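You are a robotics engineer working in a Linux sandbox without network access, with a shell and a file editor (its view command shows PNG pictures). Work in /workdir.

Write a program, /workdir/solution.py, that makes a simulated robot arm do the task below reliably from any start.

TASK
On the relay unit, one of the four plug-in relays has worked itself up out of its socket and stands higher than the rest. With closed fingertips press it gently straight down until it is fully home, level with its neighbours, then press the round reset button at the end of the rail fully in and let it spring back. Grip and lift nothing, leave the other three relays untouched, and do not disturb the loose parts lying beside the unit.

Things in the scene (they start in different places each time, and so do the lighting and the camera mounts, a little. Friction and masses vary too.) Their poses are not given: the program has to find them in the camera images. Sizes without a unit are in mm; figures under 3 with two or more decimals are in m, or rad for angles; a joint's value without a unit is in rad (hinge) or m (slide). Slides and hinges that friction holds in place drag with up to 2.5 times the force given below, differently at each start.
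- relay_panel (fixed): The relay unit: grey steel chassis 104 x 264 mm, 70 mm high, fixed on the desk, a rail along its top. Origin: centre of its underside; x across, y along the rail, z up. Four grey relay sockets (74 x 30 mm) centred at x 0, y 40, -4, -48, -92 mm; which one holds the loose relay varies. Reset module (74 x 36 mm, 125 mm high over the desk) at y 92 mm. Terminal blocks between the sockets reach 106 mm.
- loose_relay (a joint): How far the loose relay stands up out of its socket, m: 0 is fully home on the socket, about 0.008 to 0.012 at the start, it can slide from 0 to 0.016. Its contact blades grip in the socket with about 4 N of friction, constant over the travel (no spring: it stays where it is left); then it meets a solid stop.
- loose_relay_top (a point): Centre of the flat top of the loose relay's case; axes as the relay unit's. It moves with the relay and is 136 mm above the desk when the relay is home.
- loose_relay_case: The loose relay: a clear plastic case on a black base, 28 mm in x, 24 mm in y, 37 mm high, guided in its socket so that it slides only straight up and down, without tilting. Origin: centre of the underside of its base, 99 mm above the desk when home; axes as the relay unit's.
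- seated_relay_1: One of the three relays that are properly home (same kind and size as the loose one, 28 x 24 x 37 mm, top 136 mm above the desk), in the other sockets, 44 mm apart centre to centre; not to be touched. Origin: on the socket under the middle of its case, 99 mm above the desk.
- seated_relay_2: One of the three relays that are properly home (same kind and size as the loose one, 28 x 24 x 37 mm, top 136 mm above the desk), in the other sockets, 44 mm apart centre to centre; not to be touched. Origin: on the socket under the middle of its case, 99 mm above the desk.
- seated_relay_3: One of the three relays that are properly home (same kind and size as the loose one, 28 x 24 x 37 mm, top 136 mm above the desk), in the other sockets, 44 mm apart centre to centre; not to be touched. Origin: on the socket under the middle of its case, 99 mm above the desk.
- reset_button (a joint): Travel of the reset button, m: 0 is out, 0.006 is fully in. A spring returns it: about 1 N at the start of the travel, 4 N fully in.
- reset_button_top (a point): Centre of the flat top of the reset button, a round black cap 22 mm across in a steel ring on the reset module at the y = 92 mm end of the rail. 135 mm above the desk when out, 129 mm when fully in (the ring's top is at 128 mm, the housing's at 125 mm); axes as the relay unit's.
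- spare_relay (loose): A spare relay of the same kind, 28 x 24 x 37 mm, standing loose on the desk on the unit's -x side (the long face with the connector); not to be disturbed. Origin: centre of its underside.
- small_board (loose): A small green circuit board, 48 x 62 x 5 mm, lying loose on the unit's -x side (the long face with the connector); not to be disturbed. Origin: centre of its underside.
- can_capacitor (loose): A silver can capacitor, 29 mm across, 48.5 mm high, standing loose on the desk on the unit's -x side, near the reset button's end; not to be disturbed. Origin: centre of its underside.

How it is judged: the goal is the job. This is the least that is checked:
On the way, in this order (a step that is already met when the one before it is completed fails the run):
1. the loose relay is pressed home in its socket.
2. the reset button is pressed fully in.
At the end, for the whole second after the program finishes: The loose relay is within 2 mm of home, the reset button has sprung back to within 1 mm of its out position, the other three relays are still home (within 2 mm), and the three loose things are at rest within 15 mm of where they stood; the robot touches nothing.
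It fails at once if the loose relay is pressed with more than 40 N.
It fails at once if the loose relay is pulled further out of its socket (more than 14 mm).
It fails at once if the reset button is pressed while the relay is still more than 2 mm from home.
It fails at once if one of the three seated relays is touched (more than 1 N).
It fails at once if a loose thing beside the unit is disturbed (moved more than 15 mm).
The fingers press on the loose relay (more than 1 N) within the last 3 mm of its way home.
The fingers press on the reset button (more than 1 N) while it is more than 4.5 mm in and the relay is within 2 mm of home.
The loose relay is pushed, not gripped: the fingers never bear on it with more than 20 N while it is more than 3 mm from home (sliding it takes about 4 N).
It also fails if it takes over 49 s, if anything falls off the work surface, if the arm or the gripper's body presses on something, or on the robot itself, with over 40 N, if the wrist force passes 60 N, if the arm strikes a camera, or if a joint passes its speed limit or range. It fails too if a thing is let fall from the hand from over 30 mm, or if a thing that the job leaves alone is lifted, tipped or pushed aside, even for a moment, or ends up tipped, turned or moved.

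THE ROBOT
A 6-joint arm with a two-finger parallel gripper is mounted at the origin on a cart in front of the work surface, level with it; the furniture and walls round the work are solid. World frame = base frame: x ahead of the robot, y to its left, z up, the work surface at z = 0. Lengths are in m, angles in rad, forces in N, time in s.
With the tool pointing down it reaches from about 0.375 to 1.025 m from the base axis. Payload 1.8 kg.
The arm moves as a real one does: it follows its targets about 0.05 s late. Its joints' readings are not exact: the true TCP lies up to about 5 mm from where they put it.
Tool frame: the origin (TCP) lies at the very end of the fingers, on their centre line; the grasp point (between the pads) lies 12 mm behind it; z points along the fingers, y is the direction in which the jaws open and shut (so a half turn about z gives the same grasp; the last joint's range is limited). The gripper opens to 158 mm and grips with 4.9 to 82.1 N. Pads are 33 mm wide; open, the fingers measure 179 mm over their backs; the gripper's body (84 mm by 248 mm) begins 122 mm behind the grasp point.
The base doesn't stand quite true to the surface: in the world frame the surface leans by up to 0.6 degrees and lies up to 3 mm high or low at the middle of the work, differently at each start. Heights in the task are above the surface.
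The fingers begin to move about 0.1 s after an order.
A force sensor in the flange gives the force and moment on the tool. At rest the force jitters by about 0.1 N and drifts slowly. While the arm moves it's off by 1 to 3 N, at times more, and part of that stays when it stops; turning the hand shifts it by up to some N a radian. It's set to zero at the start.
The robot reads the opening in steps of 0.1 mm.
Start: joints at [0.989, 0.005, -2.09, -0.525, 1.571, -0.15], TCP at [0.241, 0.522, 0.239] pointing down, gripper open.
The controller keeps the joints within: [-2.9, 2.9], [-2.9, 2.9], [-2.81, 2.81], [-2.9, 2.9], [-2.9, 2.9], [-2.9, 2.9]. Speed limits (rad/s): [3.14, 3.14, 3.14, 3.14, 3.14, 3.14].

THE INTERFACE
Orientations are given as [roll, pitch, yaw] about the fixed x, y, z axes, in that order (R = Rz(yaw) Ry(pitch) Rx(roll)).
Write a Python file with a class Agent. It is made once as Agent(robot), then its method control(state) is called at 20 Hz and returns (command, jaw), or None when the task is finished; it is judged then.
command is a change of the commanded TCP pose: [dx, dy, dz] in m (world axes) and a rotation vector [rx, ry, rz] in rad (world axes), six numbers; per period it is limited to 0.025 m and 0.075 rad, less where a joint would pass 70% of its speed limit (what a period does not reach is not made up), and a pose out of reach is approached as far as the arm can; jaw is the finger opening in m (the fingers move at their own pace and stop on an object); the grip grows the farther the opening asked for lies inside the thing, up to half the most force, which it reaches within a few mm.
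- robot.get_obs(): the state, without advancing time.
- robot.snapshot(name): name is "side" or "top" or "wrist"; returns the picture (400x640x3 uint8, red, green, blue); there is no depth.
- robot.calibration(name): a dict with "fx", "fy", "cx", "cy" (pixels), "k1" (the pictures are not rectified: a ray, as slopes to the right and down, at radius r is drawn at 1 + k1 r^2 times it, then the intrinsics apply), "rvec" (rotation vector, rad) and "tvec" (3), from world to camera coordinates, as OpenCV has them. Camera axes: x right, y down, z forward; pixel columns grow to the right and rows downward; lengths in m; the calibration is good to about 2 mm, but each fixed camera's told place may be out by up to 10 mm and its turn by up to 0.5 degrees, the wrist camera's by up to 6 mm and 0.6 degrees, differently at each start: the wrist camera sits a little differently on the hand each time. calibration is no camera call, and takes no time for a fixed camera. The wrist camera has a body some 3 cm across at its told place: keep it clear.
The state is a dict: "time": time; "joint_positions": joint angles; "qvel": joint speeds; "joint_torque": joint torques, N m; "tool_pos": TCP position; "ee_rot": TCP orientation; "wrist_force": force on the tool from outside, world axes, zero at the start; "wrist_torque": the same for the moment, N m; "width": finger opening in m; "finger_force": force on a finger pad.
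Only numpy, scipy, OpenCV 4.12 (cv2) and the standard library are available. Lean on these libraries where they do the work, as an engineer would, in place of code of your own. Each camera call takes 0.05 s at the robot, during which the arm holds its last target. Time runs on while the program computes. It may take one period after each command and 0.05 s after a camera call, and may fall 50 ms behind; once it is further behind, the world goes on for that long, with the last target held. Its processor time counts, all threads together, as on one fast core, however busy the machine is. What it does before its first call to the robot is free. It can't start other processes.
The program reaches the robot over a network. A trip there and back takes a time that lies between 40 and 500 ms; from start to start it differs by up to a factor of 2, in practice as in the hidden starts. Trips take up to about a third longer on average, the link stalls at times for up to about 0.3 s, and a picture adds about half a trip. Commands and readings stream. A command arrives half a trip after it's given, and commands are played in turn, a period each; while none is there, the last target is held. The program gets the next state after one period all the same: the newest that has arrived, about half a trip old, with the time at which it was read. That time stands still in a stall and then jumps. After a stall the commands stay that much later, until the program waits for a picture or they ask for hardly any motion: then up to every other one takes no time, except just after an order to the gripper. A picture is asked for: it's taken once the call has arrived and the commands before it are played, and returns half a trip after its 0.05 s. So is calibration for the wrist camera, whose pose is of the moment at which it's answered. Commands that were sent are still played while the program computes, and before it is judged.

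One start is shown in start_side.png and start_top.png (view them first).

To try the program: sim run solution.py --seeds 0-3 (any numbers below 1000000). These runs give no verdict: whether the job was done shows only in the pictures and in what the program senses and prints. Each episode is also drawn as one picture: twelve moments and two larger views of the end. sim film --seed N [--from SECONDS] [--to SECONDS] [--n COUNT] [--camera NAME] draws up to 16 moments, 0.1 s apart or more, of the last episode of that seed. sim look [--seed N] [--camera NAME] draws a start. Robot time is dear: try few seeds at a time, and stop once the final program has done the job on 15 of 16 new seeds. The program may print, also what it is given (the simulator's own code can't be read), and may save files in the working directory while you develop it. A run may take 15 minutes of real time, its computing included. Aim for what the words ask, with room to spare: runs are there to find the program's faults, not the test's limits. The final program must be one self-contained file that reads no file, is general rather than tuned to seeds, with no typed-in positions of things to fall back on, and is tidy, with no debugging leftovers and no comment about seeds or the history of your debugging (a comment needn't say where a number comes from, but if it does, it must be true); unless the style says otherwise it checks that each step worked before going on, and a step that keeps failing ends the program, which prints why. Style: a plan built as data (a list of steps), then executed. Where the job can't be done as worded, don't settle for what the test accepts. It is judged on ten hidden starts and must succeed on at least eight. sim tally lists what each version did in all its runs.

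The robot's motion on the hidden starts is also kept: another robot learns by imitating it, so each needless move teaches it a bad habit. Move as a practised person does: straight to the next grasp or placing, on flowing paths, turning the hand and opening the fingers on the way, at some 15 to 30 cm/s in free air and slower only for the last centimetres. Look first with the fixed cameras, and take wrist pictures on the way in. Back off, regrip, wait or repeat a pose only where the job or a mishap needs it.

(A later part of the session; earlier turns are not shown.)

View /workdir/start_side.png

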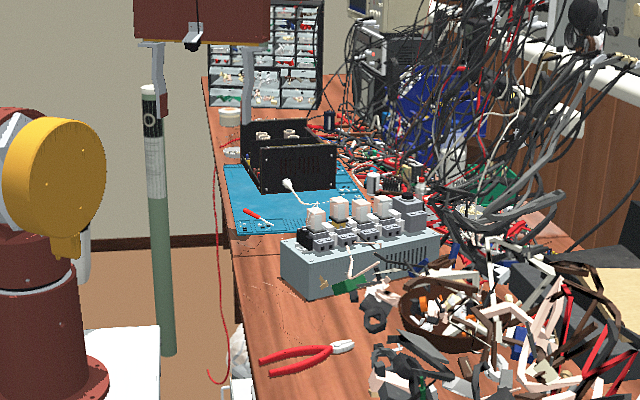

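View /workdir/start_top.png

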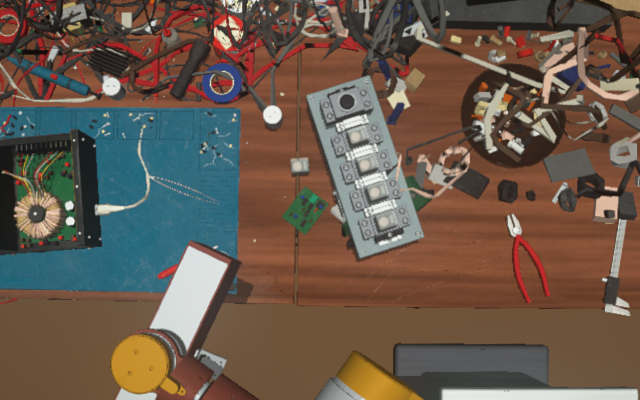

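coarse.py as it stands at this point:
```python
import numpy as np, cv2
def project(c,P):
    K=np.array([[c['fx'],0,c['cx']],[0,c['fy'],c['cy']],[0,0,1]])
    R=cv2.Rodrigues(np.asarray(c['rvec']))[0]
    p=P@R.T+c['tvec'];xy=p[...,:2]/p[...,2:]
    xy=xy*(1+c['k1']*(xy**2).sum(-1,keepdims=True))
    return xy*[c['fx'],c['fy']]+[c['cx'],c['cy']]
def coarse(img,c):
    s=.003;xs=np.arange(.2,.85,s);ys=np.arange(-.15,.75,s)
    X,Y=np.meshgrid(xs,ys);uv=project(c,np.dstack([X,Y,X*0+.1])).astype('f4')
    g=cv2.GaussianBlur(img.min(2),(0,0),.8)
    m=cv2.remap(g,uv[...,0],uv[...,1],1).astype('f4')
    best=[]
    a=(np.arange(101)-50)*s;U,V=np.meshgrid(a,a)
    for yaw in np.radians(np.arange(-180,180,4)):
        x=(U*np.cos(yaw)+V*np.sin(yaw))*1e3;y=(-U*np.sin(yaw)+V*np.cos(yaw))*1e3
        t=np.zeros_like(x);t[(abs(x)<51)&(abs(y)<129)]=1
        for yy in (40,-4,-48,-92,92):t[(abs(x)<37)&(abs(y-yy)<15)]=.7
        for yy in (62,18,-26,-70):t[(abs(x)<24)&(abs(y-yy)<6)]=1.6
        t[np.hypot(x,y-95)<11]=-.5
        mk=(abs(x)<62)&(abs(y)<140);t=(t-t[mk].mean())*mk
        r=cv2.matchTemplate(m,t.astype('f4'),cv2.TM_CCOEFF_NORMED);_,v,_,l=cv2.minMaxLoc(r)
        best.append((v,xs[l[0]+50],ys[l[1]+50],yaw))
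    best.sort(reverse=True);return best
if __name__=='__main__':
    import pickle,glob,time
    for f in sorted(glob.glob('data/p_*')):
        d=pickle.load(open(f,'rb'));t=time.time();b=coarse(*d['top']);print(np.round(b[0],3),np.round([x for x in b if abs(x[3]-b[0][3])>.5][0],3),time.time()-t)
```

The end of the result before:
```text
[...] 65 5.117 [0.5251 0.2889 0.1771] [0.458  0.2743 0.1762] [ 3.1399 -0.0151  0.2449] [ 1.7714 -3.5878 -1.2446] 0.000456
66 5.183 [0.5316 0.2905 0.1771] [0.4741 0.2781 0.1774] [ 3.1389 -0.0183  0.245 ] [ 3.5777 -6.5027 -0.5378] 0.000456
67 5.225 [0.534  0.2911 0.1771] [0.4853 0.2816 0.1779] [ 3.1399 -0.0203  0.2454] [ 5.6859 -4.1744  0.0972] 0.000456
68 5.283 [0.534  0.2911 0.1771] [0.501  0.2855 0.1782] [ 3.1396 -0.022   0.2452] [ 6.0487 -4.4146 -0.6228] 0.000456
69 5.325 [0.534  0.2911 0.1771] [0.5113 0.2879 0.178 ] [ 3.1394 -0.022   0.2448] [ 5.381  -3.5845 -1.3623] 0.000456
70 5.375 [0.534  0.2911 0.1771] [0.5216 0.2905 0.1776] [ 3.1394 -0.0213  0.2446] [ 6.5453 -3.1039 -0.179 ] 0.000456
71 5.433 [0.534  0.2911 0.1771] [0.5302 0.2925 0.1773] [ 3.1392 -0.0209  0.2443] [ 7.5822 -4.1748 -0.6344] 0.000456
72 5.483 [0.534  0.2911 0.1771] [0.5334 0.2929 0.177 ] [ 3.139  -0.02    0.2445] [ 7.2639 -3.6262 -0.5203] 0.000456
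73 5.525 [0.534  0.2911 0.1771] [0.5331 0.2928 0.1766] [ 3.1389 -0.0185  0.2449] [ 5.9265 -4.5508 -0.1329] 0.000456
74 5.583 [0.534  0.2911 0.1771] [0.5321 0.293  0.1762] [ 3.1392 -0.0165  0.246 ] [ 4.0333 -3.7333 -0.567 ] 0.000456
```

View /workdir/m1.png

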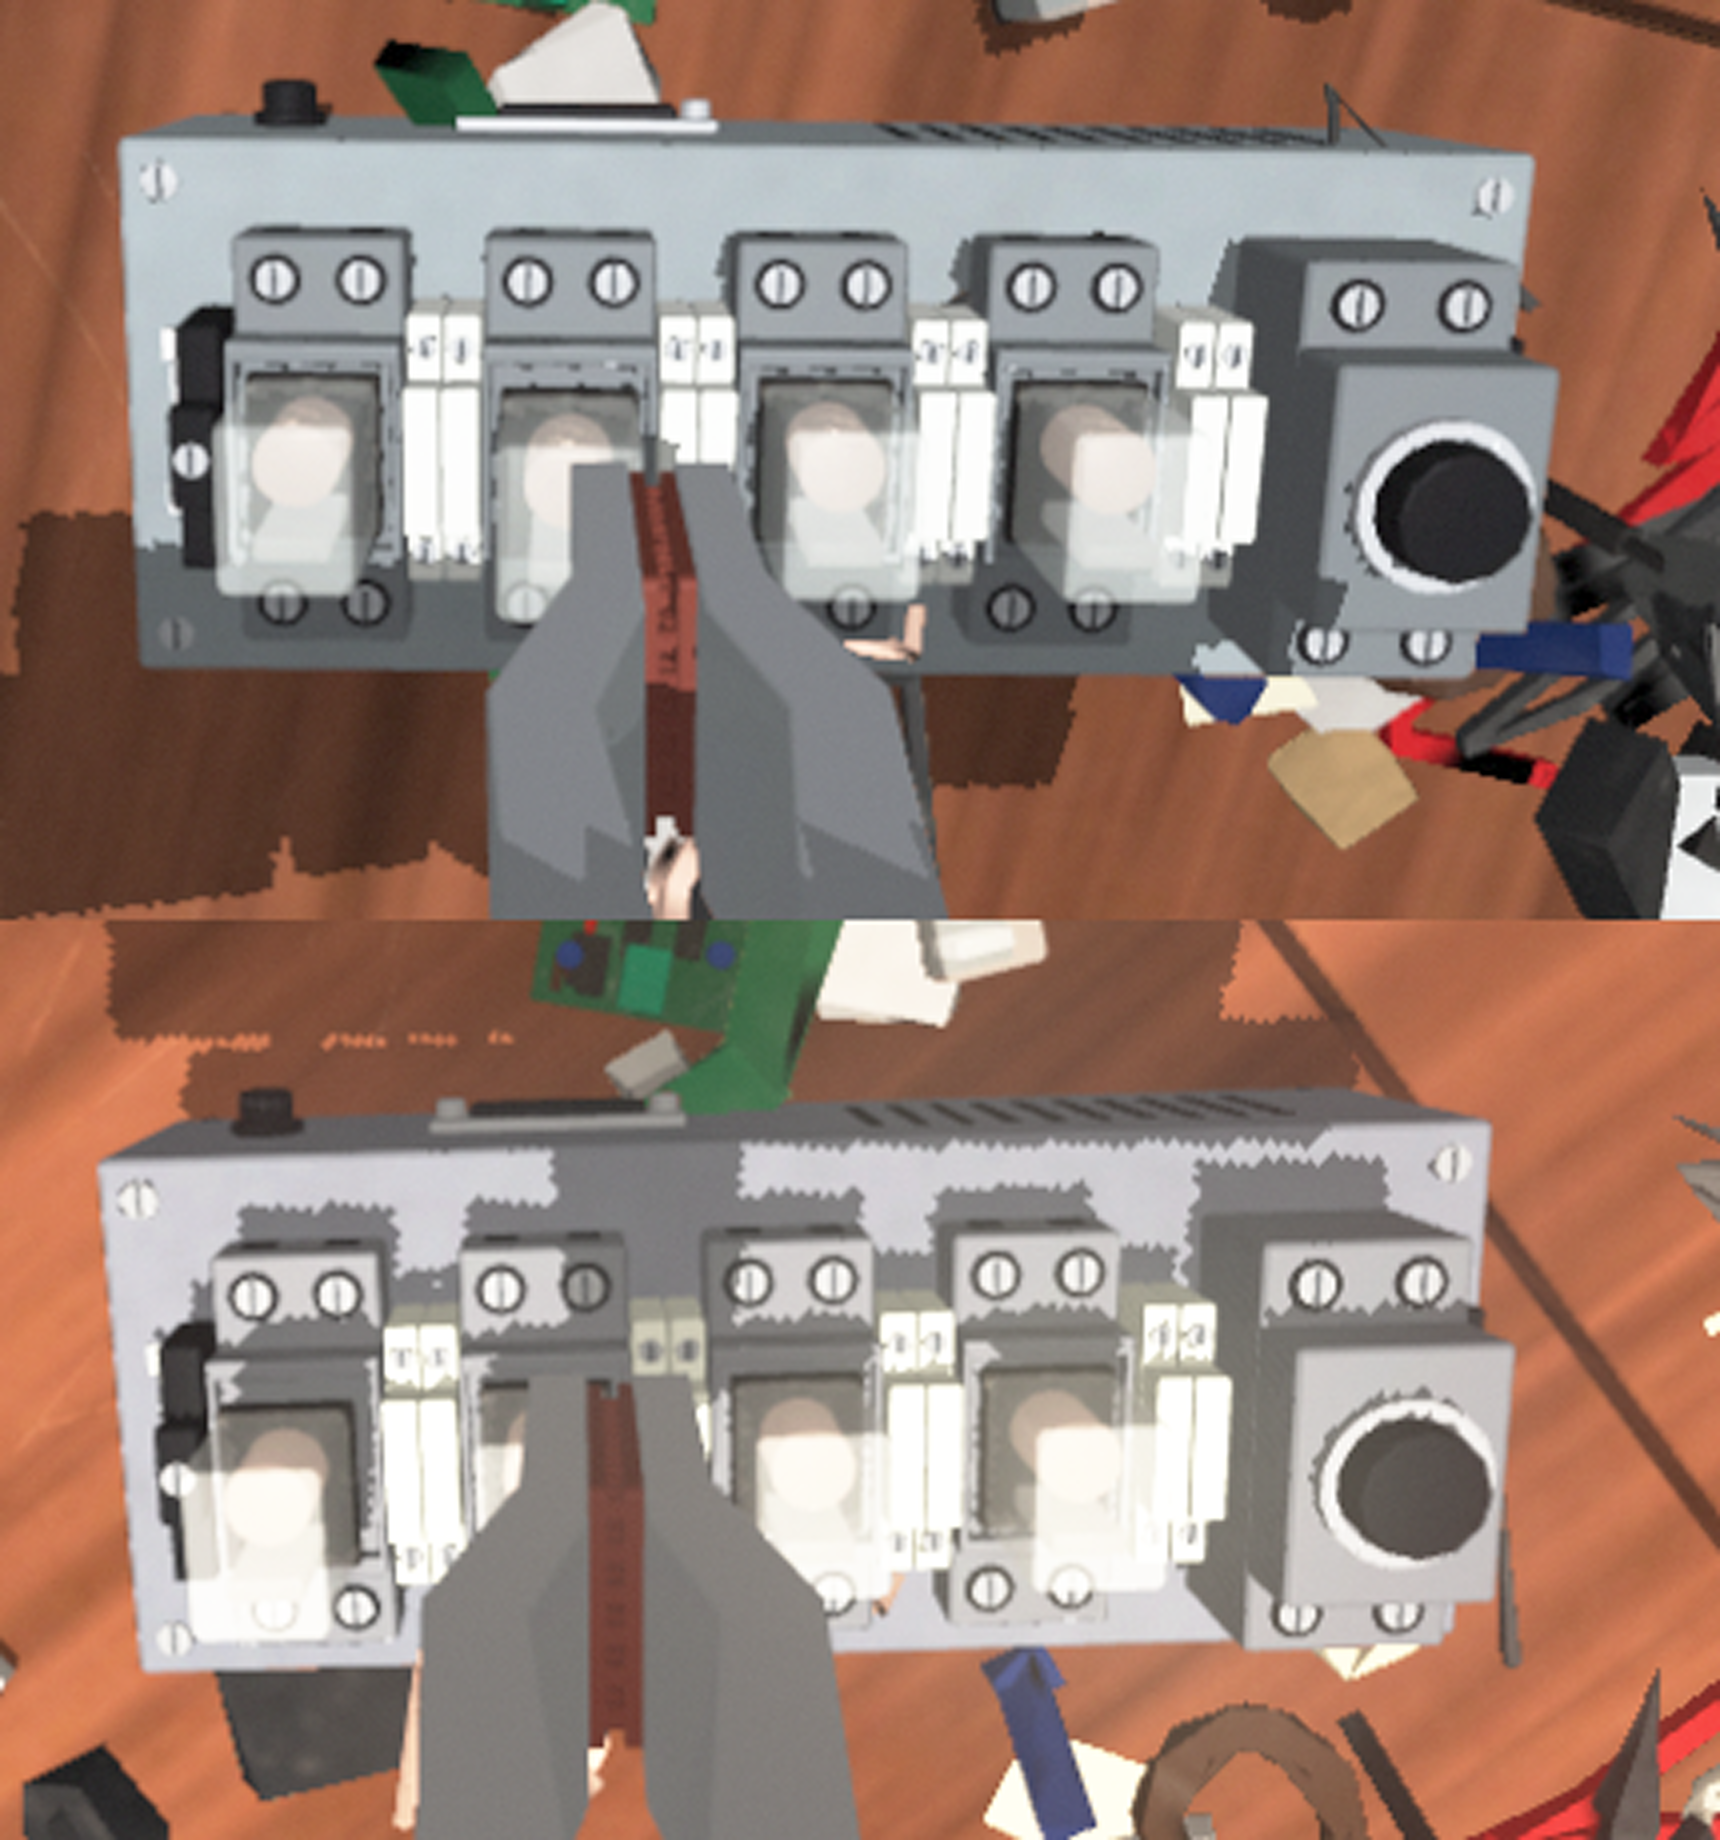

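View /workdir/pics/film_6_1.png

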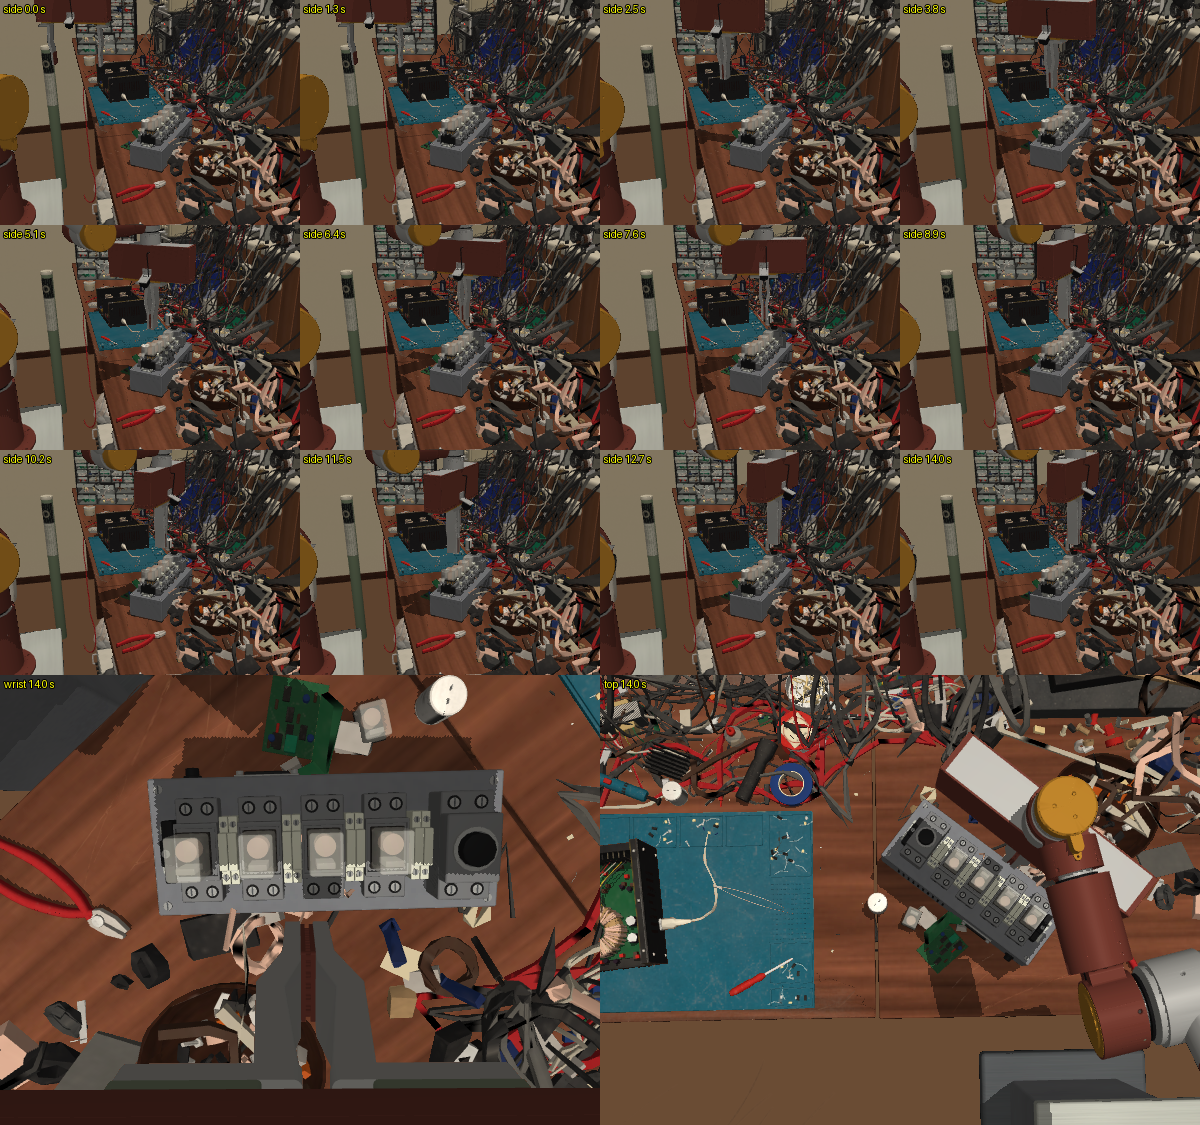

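```bash
cd /workdir; cat > ba.py <<'E'
import pickle,glob,numpy as np,cv2
from scipy.spatial.transform import Rotation as Ro
from scipy.optimize import least_squares
from coarse import *
np.set_printoptions(precision=4,suppress=True,linewidth=200)
def ring(r):
    a=np.arange(-9,10);d=np.hypot(*np.meshgrid(a,a));return (-np.exp(-((d-r)/1.)**2)).astype('f4')
def model(g):
    sx,sy,sz,mx,my,mz=g
    return np.array([[a*sx,y+b*sy,sz] for y in(.04,-.004,-.048,-.092) for a in(-1,1) for b in(-1,1)]+[[a*mx,.092+b*my,mz] for a in(-1,1) for b in(-1,1)])
g0=np.array([.029,.0075,.092,.029,.009,.112])
D=[pickle.load(open(f,'rb')) for f in sorted(glob.glob('data/q_*'))]
obs=[];x0=list(g0);vis=[]
for si,d in enumerate(D):
    _,x,y,yaw=coarse(*d['top'])[0];x0+=[x,y,0,0,0,yaw,0,0,0,0,0,0]
    for vi,(im,c,o) in enumerate(d['w']):
        g=np.log(cv2.cvtColor(im,cv2.COLOR_RGB2GRAY).astype('f4')+10)
        r=np.max([cv2.matchTemplate(np.pad(g,9,'edge'),ring(k),cv2.TM_CCOEFF_NORMED) for k in (4.5,5,5.5,6,6.5)],0)
        P=Ro.from_euler('z',yaw).apply(model(g0))+[x,y,0];uv=project(c,P)
        rd=np.pad(cv2.dilate(r,np.ones((7,7))),100)
        best=max((rd[np.clip(uv[:,1]+dy+100,0,599).astype(int),np.clip(uv[:,0]+dx+100,0,839).astype(int)].sum(),dx,dy) for dx in range(-30,31) for dy in range(-30,31))
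        v=im.copy()
        for k,(u,w) in enumerate(np.round(uv+best[1:]).astype(int)):
            if not(16<u<624 and 16<w<384):continue
            _,m,_,l=cv2.minMaxLoc(r[w-7:w+8,u-7:u+8]);u+=l[0]-7;w+=l[1]-7
            if m<.55:continue
            f=lambda a:.5*(a[0]-a[2])/(a[0]-2*a[1]+a[2])
            obs.append((si,vi,k,u+f(r[w,u-1:u+2]),w+f(r[w-1:w+2,u])));cv2.circle(v,(u,w),2,(255,0,0),-1)
        vis.append(v)
def res(x):
    M=model(x[:6]);out=[]
    for si,vi,k,u,w in obs:
        p=x[6+12*si:18+12*si];c=D[si]['w'][vi][1]
        P=Ro.from_euler('xyz',p[3:6]).apply(M[k])+p[:3]
        q=Ro.from_rotvec(p[9:]).apply(Ro.from_rotvec(c['rvec']).apply(P)+c['tvec']-p[6:9])
        out+=list(project(dict(c,rvec=np.zeros(3),tvec=np.zeros(3)),q)-[u,w])
    for si in range(len(D)):
        p=x[6+12*si:18+12*si];out+=[p[2]/.01,*(p[6:9]/.01),*(p[9:]/.02)]
    return np.array(out)
s=least_squares(res,x0,loss='soft_l1',f_scale=.5,x_scale=.01)
print(len(obs),np.median(abs(s.fun)),s.x[:6],s.x[5]-s.x[2]);print(s.x[6:].reshape(-1,12))
for si,d in enumerate(D):
    p=s.x[6+12*si:18+12*si];im,c,o=d['w'][4];Rt=Ro.from_euler('xyz',o['ee_rot'])
    for t in ([0,0,0],[.0165,0,0],[.012,0,0],[.008,0,0]):
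        P=Rt.apply(t)+o['tool_pos'];q=Ro.from_rotvec(p[9:]).apply(Ro.from_rotvec(c['rvec']).apply(P)+c['tvec']-p[6:9])
        print(t,project(dict(c,rvec=np.zeros(3),tvec=np.zeros(3)),q),project(c,P))
cv2.imwrite('m1.png',np.vstack([np.hstack(vis[i:i+3]) for i in range(0,12,3)])[...,::-1])
cv2.imwrite('m2.png',np.hstack([cv2.resize(d['wrist'][0][200:330,a:a+90],None,fx=5,fy=5,interpolation=cv2.INTER_CUBIC) for d in D for a in (120,460)])[...,::-1])
pickle.dump(s.x,open('data/ba.pkl','wb'))
E
python3 ba.py
```

View /workdir/m1.png

View /workdir/m2.png

```text
165 0.3270598238615037 [0.0296 0.0075 0.0978 0.0297 0.0091 0.1151] 0.01730474607338192
[[ 0.4834  0.2768  0.0008 -0.0271  0.0057 -1.335  -0.0039 -0.004  -0.0016  0.0011 -0.0077  0.0042]
 [ 0.4734  0.2493 -0.0008 -0.0294  0.005  -0.6744  0.0061 -0.0058 -0.0023  0.0103  0.0073 -0.0007]]
[0, 0, 0] [332.9663 243.5861] [329.4929 236.9971]
[0.0165, 0, 0] [333.4365 214.073 ] [329.7325 207.1548]
[0.012, 0, 0] [333.307  222.2112] [329.6666 215.3837]
[0.008, 0, 0] [333.1927 229.3887] [329.6083 222.6413]
[0, 0, 0] [320.6487 242.4267] [328.6925 236.8111]
[0.0165, 0, 0] [320.6673 213.0993] [328.9019 206.9941]
[0.012, 0, 0] [320.6622 221.1892] [328.8443 215.2157]
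[0.008, 0, 0] [320.6577 228.3222] [328.7934 222.467 ]
```

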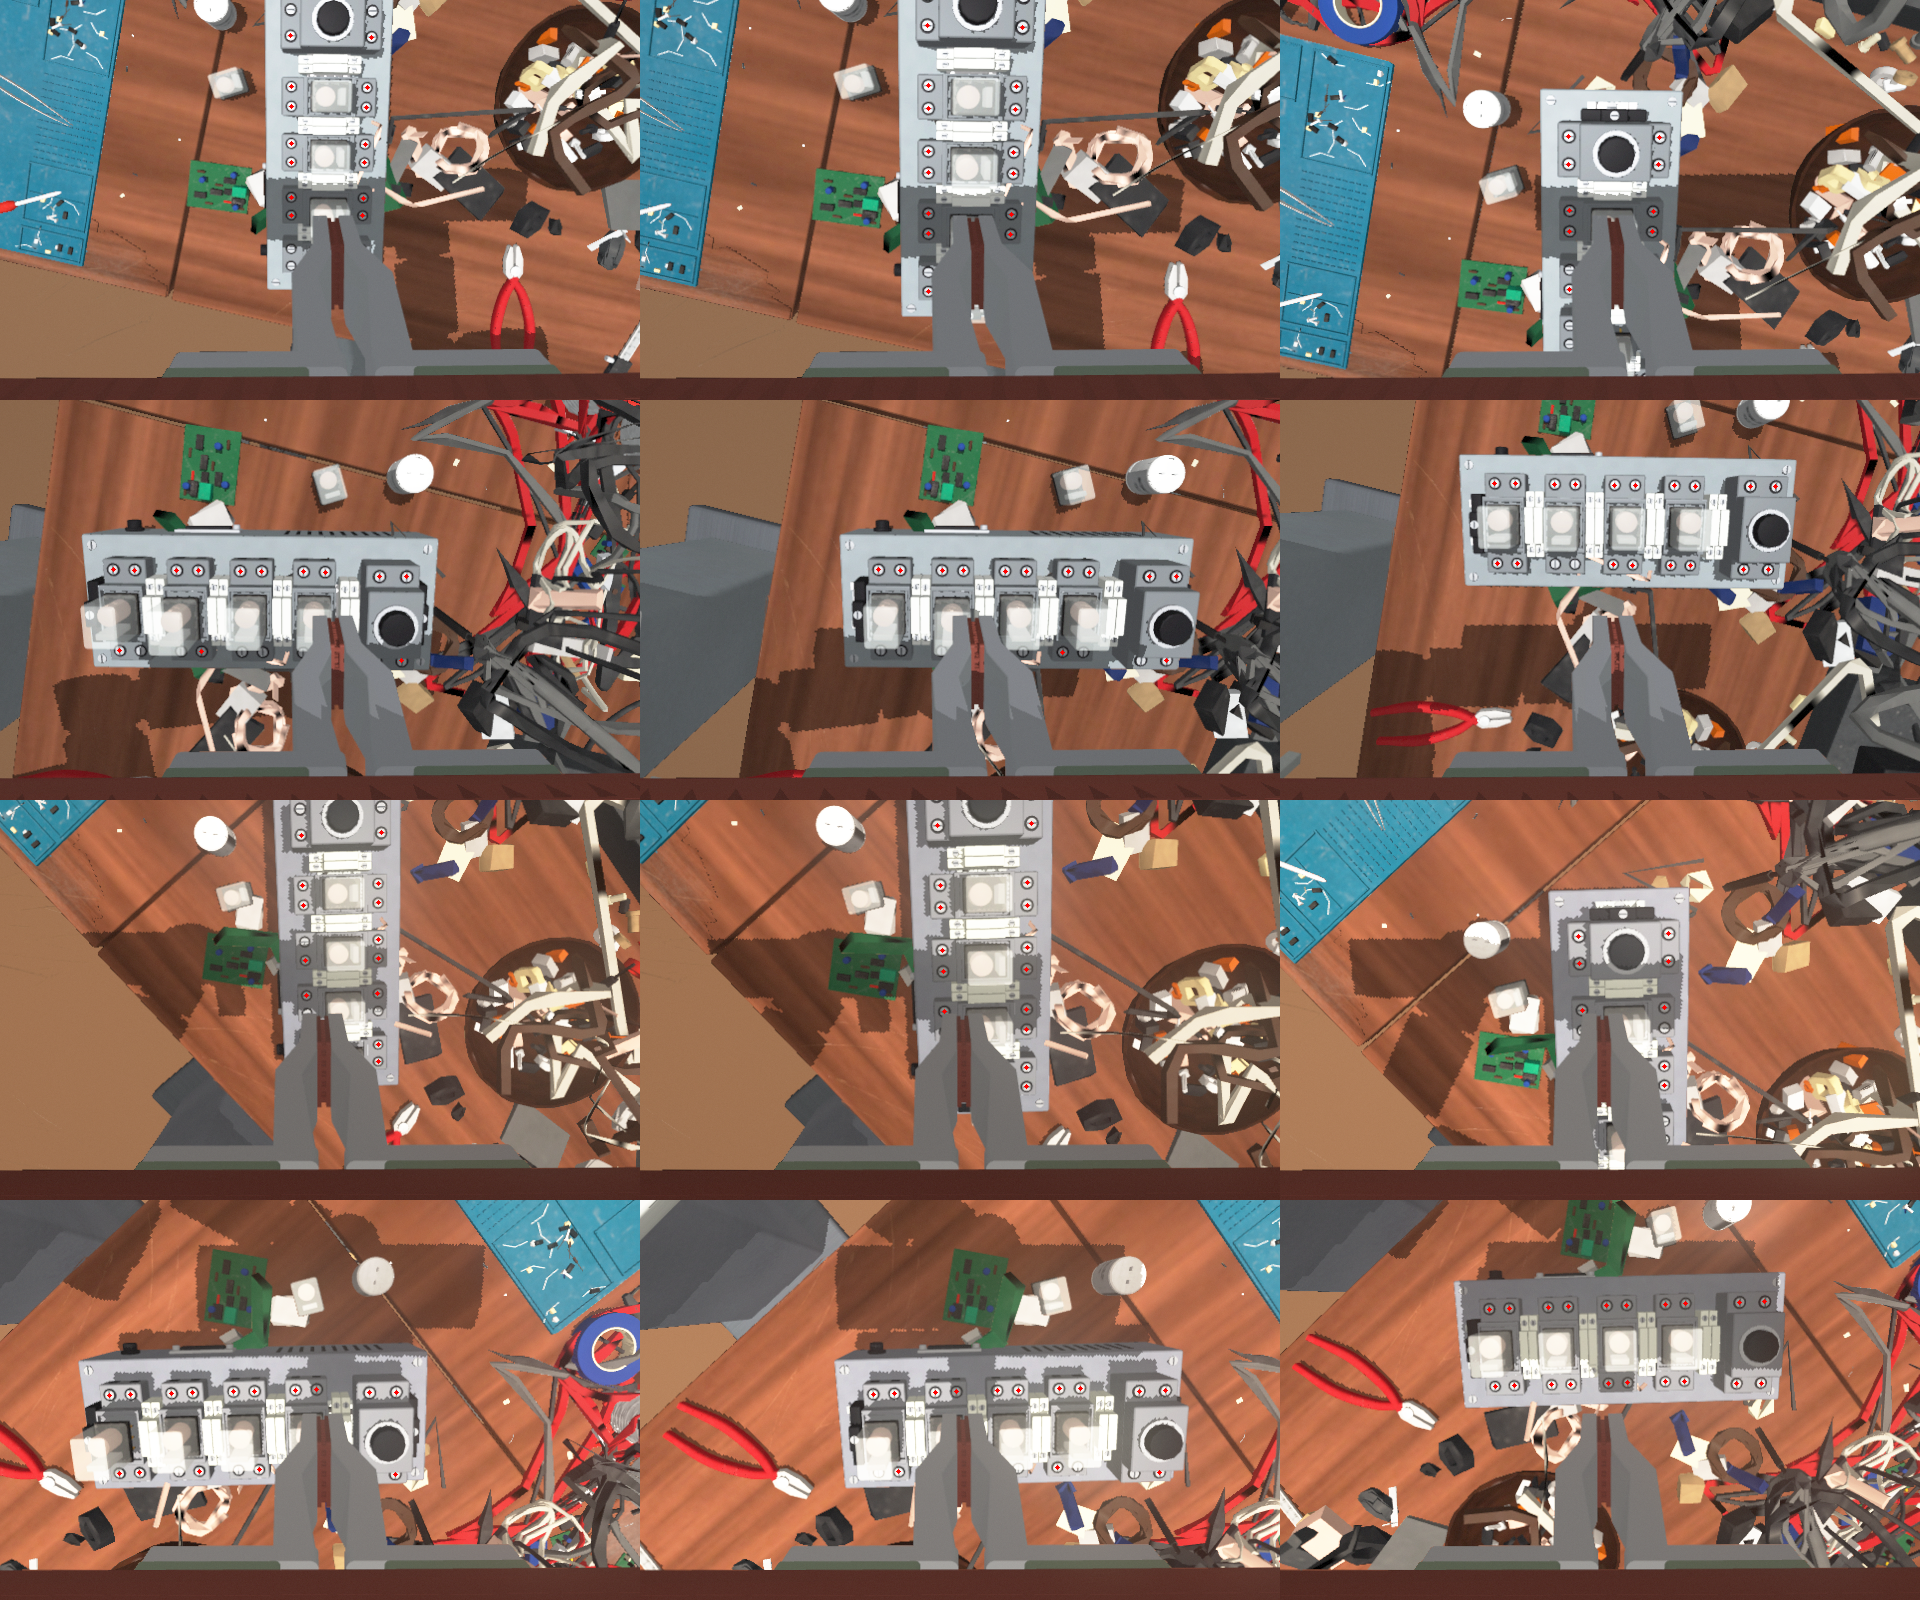

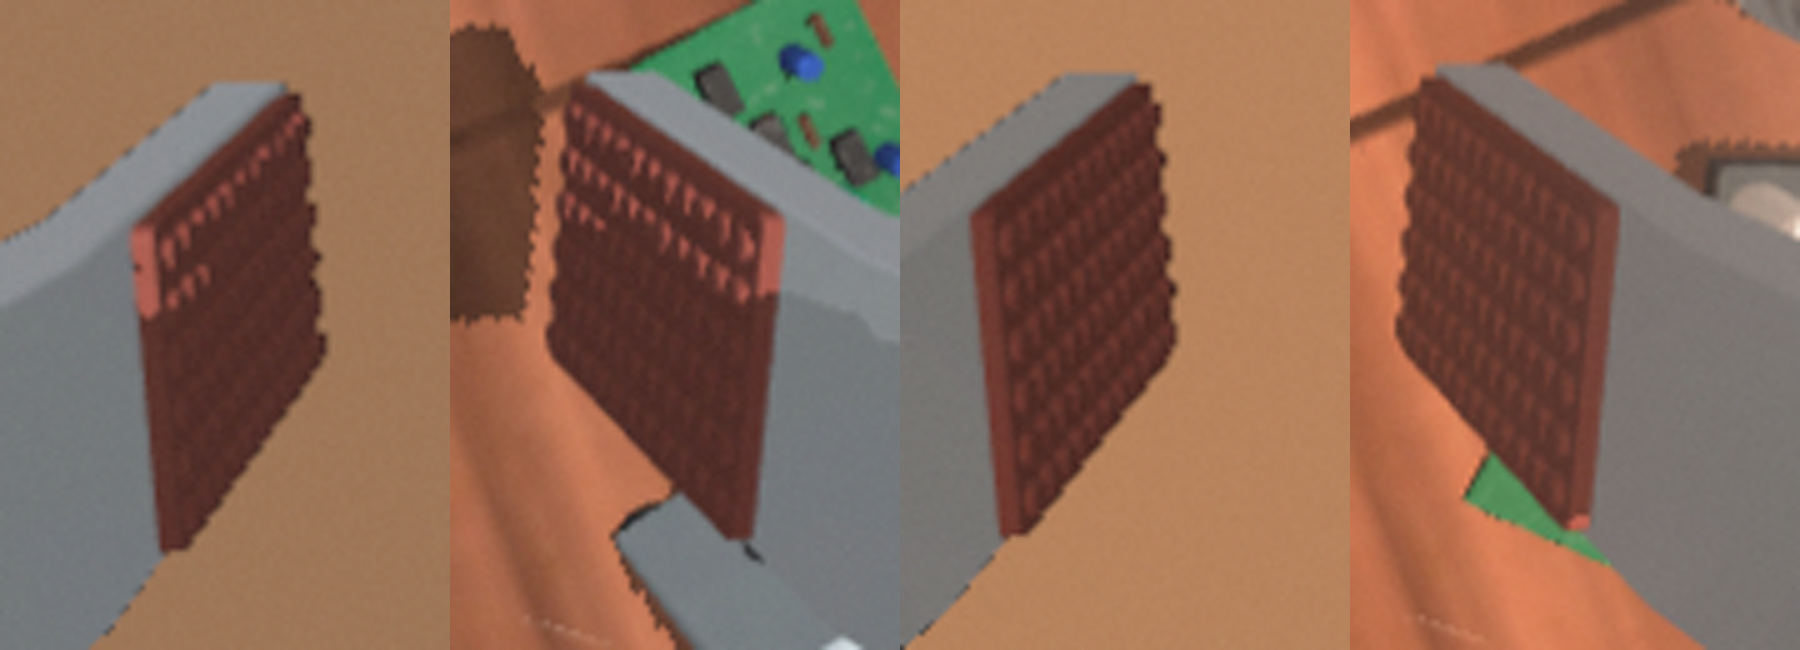

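```bash
cd /workdir; cat > ba2.py <<'E'
exec(open('ba.py').read().split('def res')[0])
x1=pickle.load(open('data/ba.pkl','rb'))
views=[(si,vi) for si in range(2) for vi in range(6)]
x0=list(x1[:6])
for si,vi in views:
    p=x1[6+12*si:18+12*si];c=D[si]['w'][vi][1];Rc=Ro.from_rotvec(c['rvec'])
    x0+=list((Rc*Ro.from_euler('xyz',p[3:6])).as_rotvec())+list(Rc.apply(p[:3])+c['tvec'])
def res(x):
    M=model(x[:6]);out=[]
    for si,vi,k,u,w in obs:
        p=x[6+6*(si*6+vi):][:6];c=D[si]['w'][vi][1]
        out+=list(project(dict(c,rvec=p[:3],tvec=p[3:]),M[k])-[u,w])
    return np.array(out+[(x[2]-.092)*1e4])
s=least_squares(res,x0,loss='soft_l1',f_scale=.3,x_scale=.01)
print(np.median(abs(s.fun)),s.x[:6]);r=s.fun[:-1].reshape(-1,2);o=np.array(obs)
for k in range(20):print(k,(o[:,2]==k).sum(),np.median(r[o[:,2]==k],0))
for i,(si,vi) in enumerate(views):
    p=s.x[6+6*i:][:6];c=D[si]['w'][vi][1];Rc=Ro.from_rotvec(c['rvec'])
    print(si,vi,(Rc.inv()*Ro.from_rotvec(p[:3])).as_euler('xyz'),Rc.inv().apply(p[3:]-c['tvec']+Ro.from_rotvec(p[:3]).apply([0,0,.092])))
# wire overlay
vis=[]
for i in (3,5,9,2):
    si,vi=views[i];p=s.x[6+6*i:][:6];im,c,_=D[si]['w'][vi];c=dict(c,rvec=p[:3],tvec=p[3:])
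    ctr=project(c,np.array([0,0,.09])).astype(int);a=np.maximum(ctr-[200,110],0)
    v=cv2.resize(im[a[1]:a[1]+220,a[0]:a[0]+400],None,fx=2.4,fy=2.4,interpolation=cv2.INTER_CUBIC)
    def poly(P):cv2.polylines(v,[np.round((project(c,np.array(P)/1e3)-a+.5)*2.4-.5).astype('i4')],True,(0,255,0))
    rect=lambda x,y,w,h,z:poly([[x-w,y-h,z],[x+w,y-h,z],[x+w,y+h,z],[x-w,y+h,z]])
    rect(0,0,52,132,70);rect(0,92,20,18,125)
    for y in(40,-4,-48,-92):rect(0,y,14,12,136)
    t=np.linspace(0,6.28,30);poly(np.c_[11*np.cos(t),92+11*np.sin(t),135+0*t]);vis.append(v)
cv2.imwrite('m1.png',np.vstack([np.hstack(vis[:2]),np.hstack(vis[2:])])[...,::-1])
pickle.dump(s.x,open('data/ba2.pkl','wb'))
E
python3 ba2.py
```

View /workdir/m1.png

```text
0.040067394079216 [0.0295 0.0075 0.092  0.0294 0.009  0.1079]
0 11 [ 0.0191 -0.0251]
1 12 [-0.0304  0.0371]
2 9 [ 0.0059 -0.0266]
3 8 [0.0096 0.0283]
4 11 [ 0.0167 -0.013 ]
5 9 [ 0.0029 -0.0467]
6 7 [0.0211 0.0038]
7 8 [-0.0426 -0.0187]
8 8 [0.0258 0.0277]
9 10 [-0.0226  0.0149]
10 4 [0.0561 0.0379]
11 7 [ 0.0665 -0.0165]
12 7 [-0.0589  0.0047]
13 6 [-0.0004 -0.0292]
14 6 [-0.0661 -0.0279]
15 6 [ 0.0196 -0.0214]
16 12 [0.0061 0.0182]
17 8 [-0.0344  0.0155]
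18 8 [ 0.0032 -0.0315]
19 8 [0.0334 0.05  ]
0 0 [ 0.0036  0.0127 -1.3388] [0.4829 0.2751 0.1   ]
0 1 [-0.0016  0.0174 -1.3389] [0.4823 0.2743 0.0992]
0 2 [ 0.0012  0.0191 -1.3388] [0.484  0.275  0.1008]
0 3 [-0.0096  0.0086 -1.3389] [0.4882 0.2741 0.0999]
0 4 [-0.0105  0.0078 -1.3377] [0.4872 0.274  0.0987]
0 5 [-0.0077  0.0058 -1.3394] [0.4887 0.2733 0.0999]
1 0 [-0.0043  0.0137 -0.6707] [0.4715 0.2518 0.0973]
1 1 [-0.0037  0.0131 -0.6705] [0.4706 0.2513 0.0966]
1 2 [-0.0015  0.0106 -0.6702] [0.4714 0.252  0.0976]
1 3 [-0.0059  0.0073 -0.6718] [0.4754 0.2466 0.0965]
1 4 [-0.0078  0.0074 -0.6709] [0.4746 0.2467 0.0958]
1 5 [-0.0014  0.0033 -0.6706] [0.4755 0.2469 0.0964]
```

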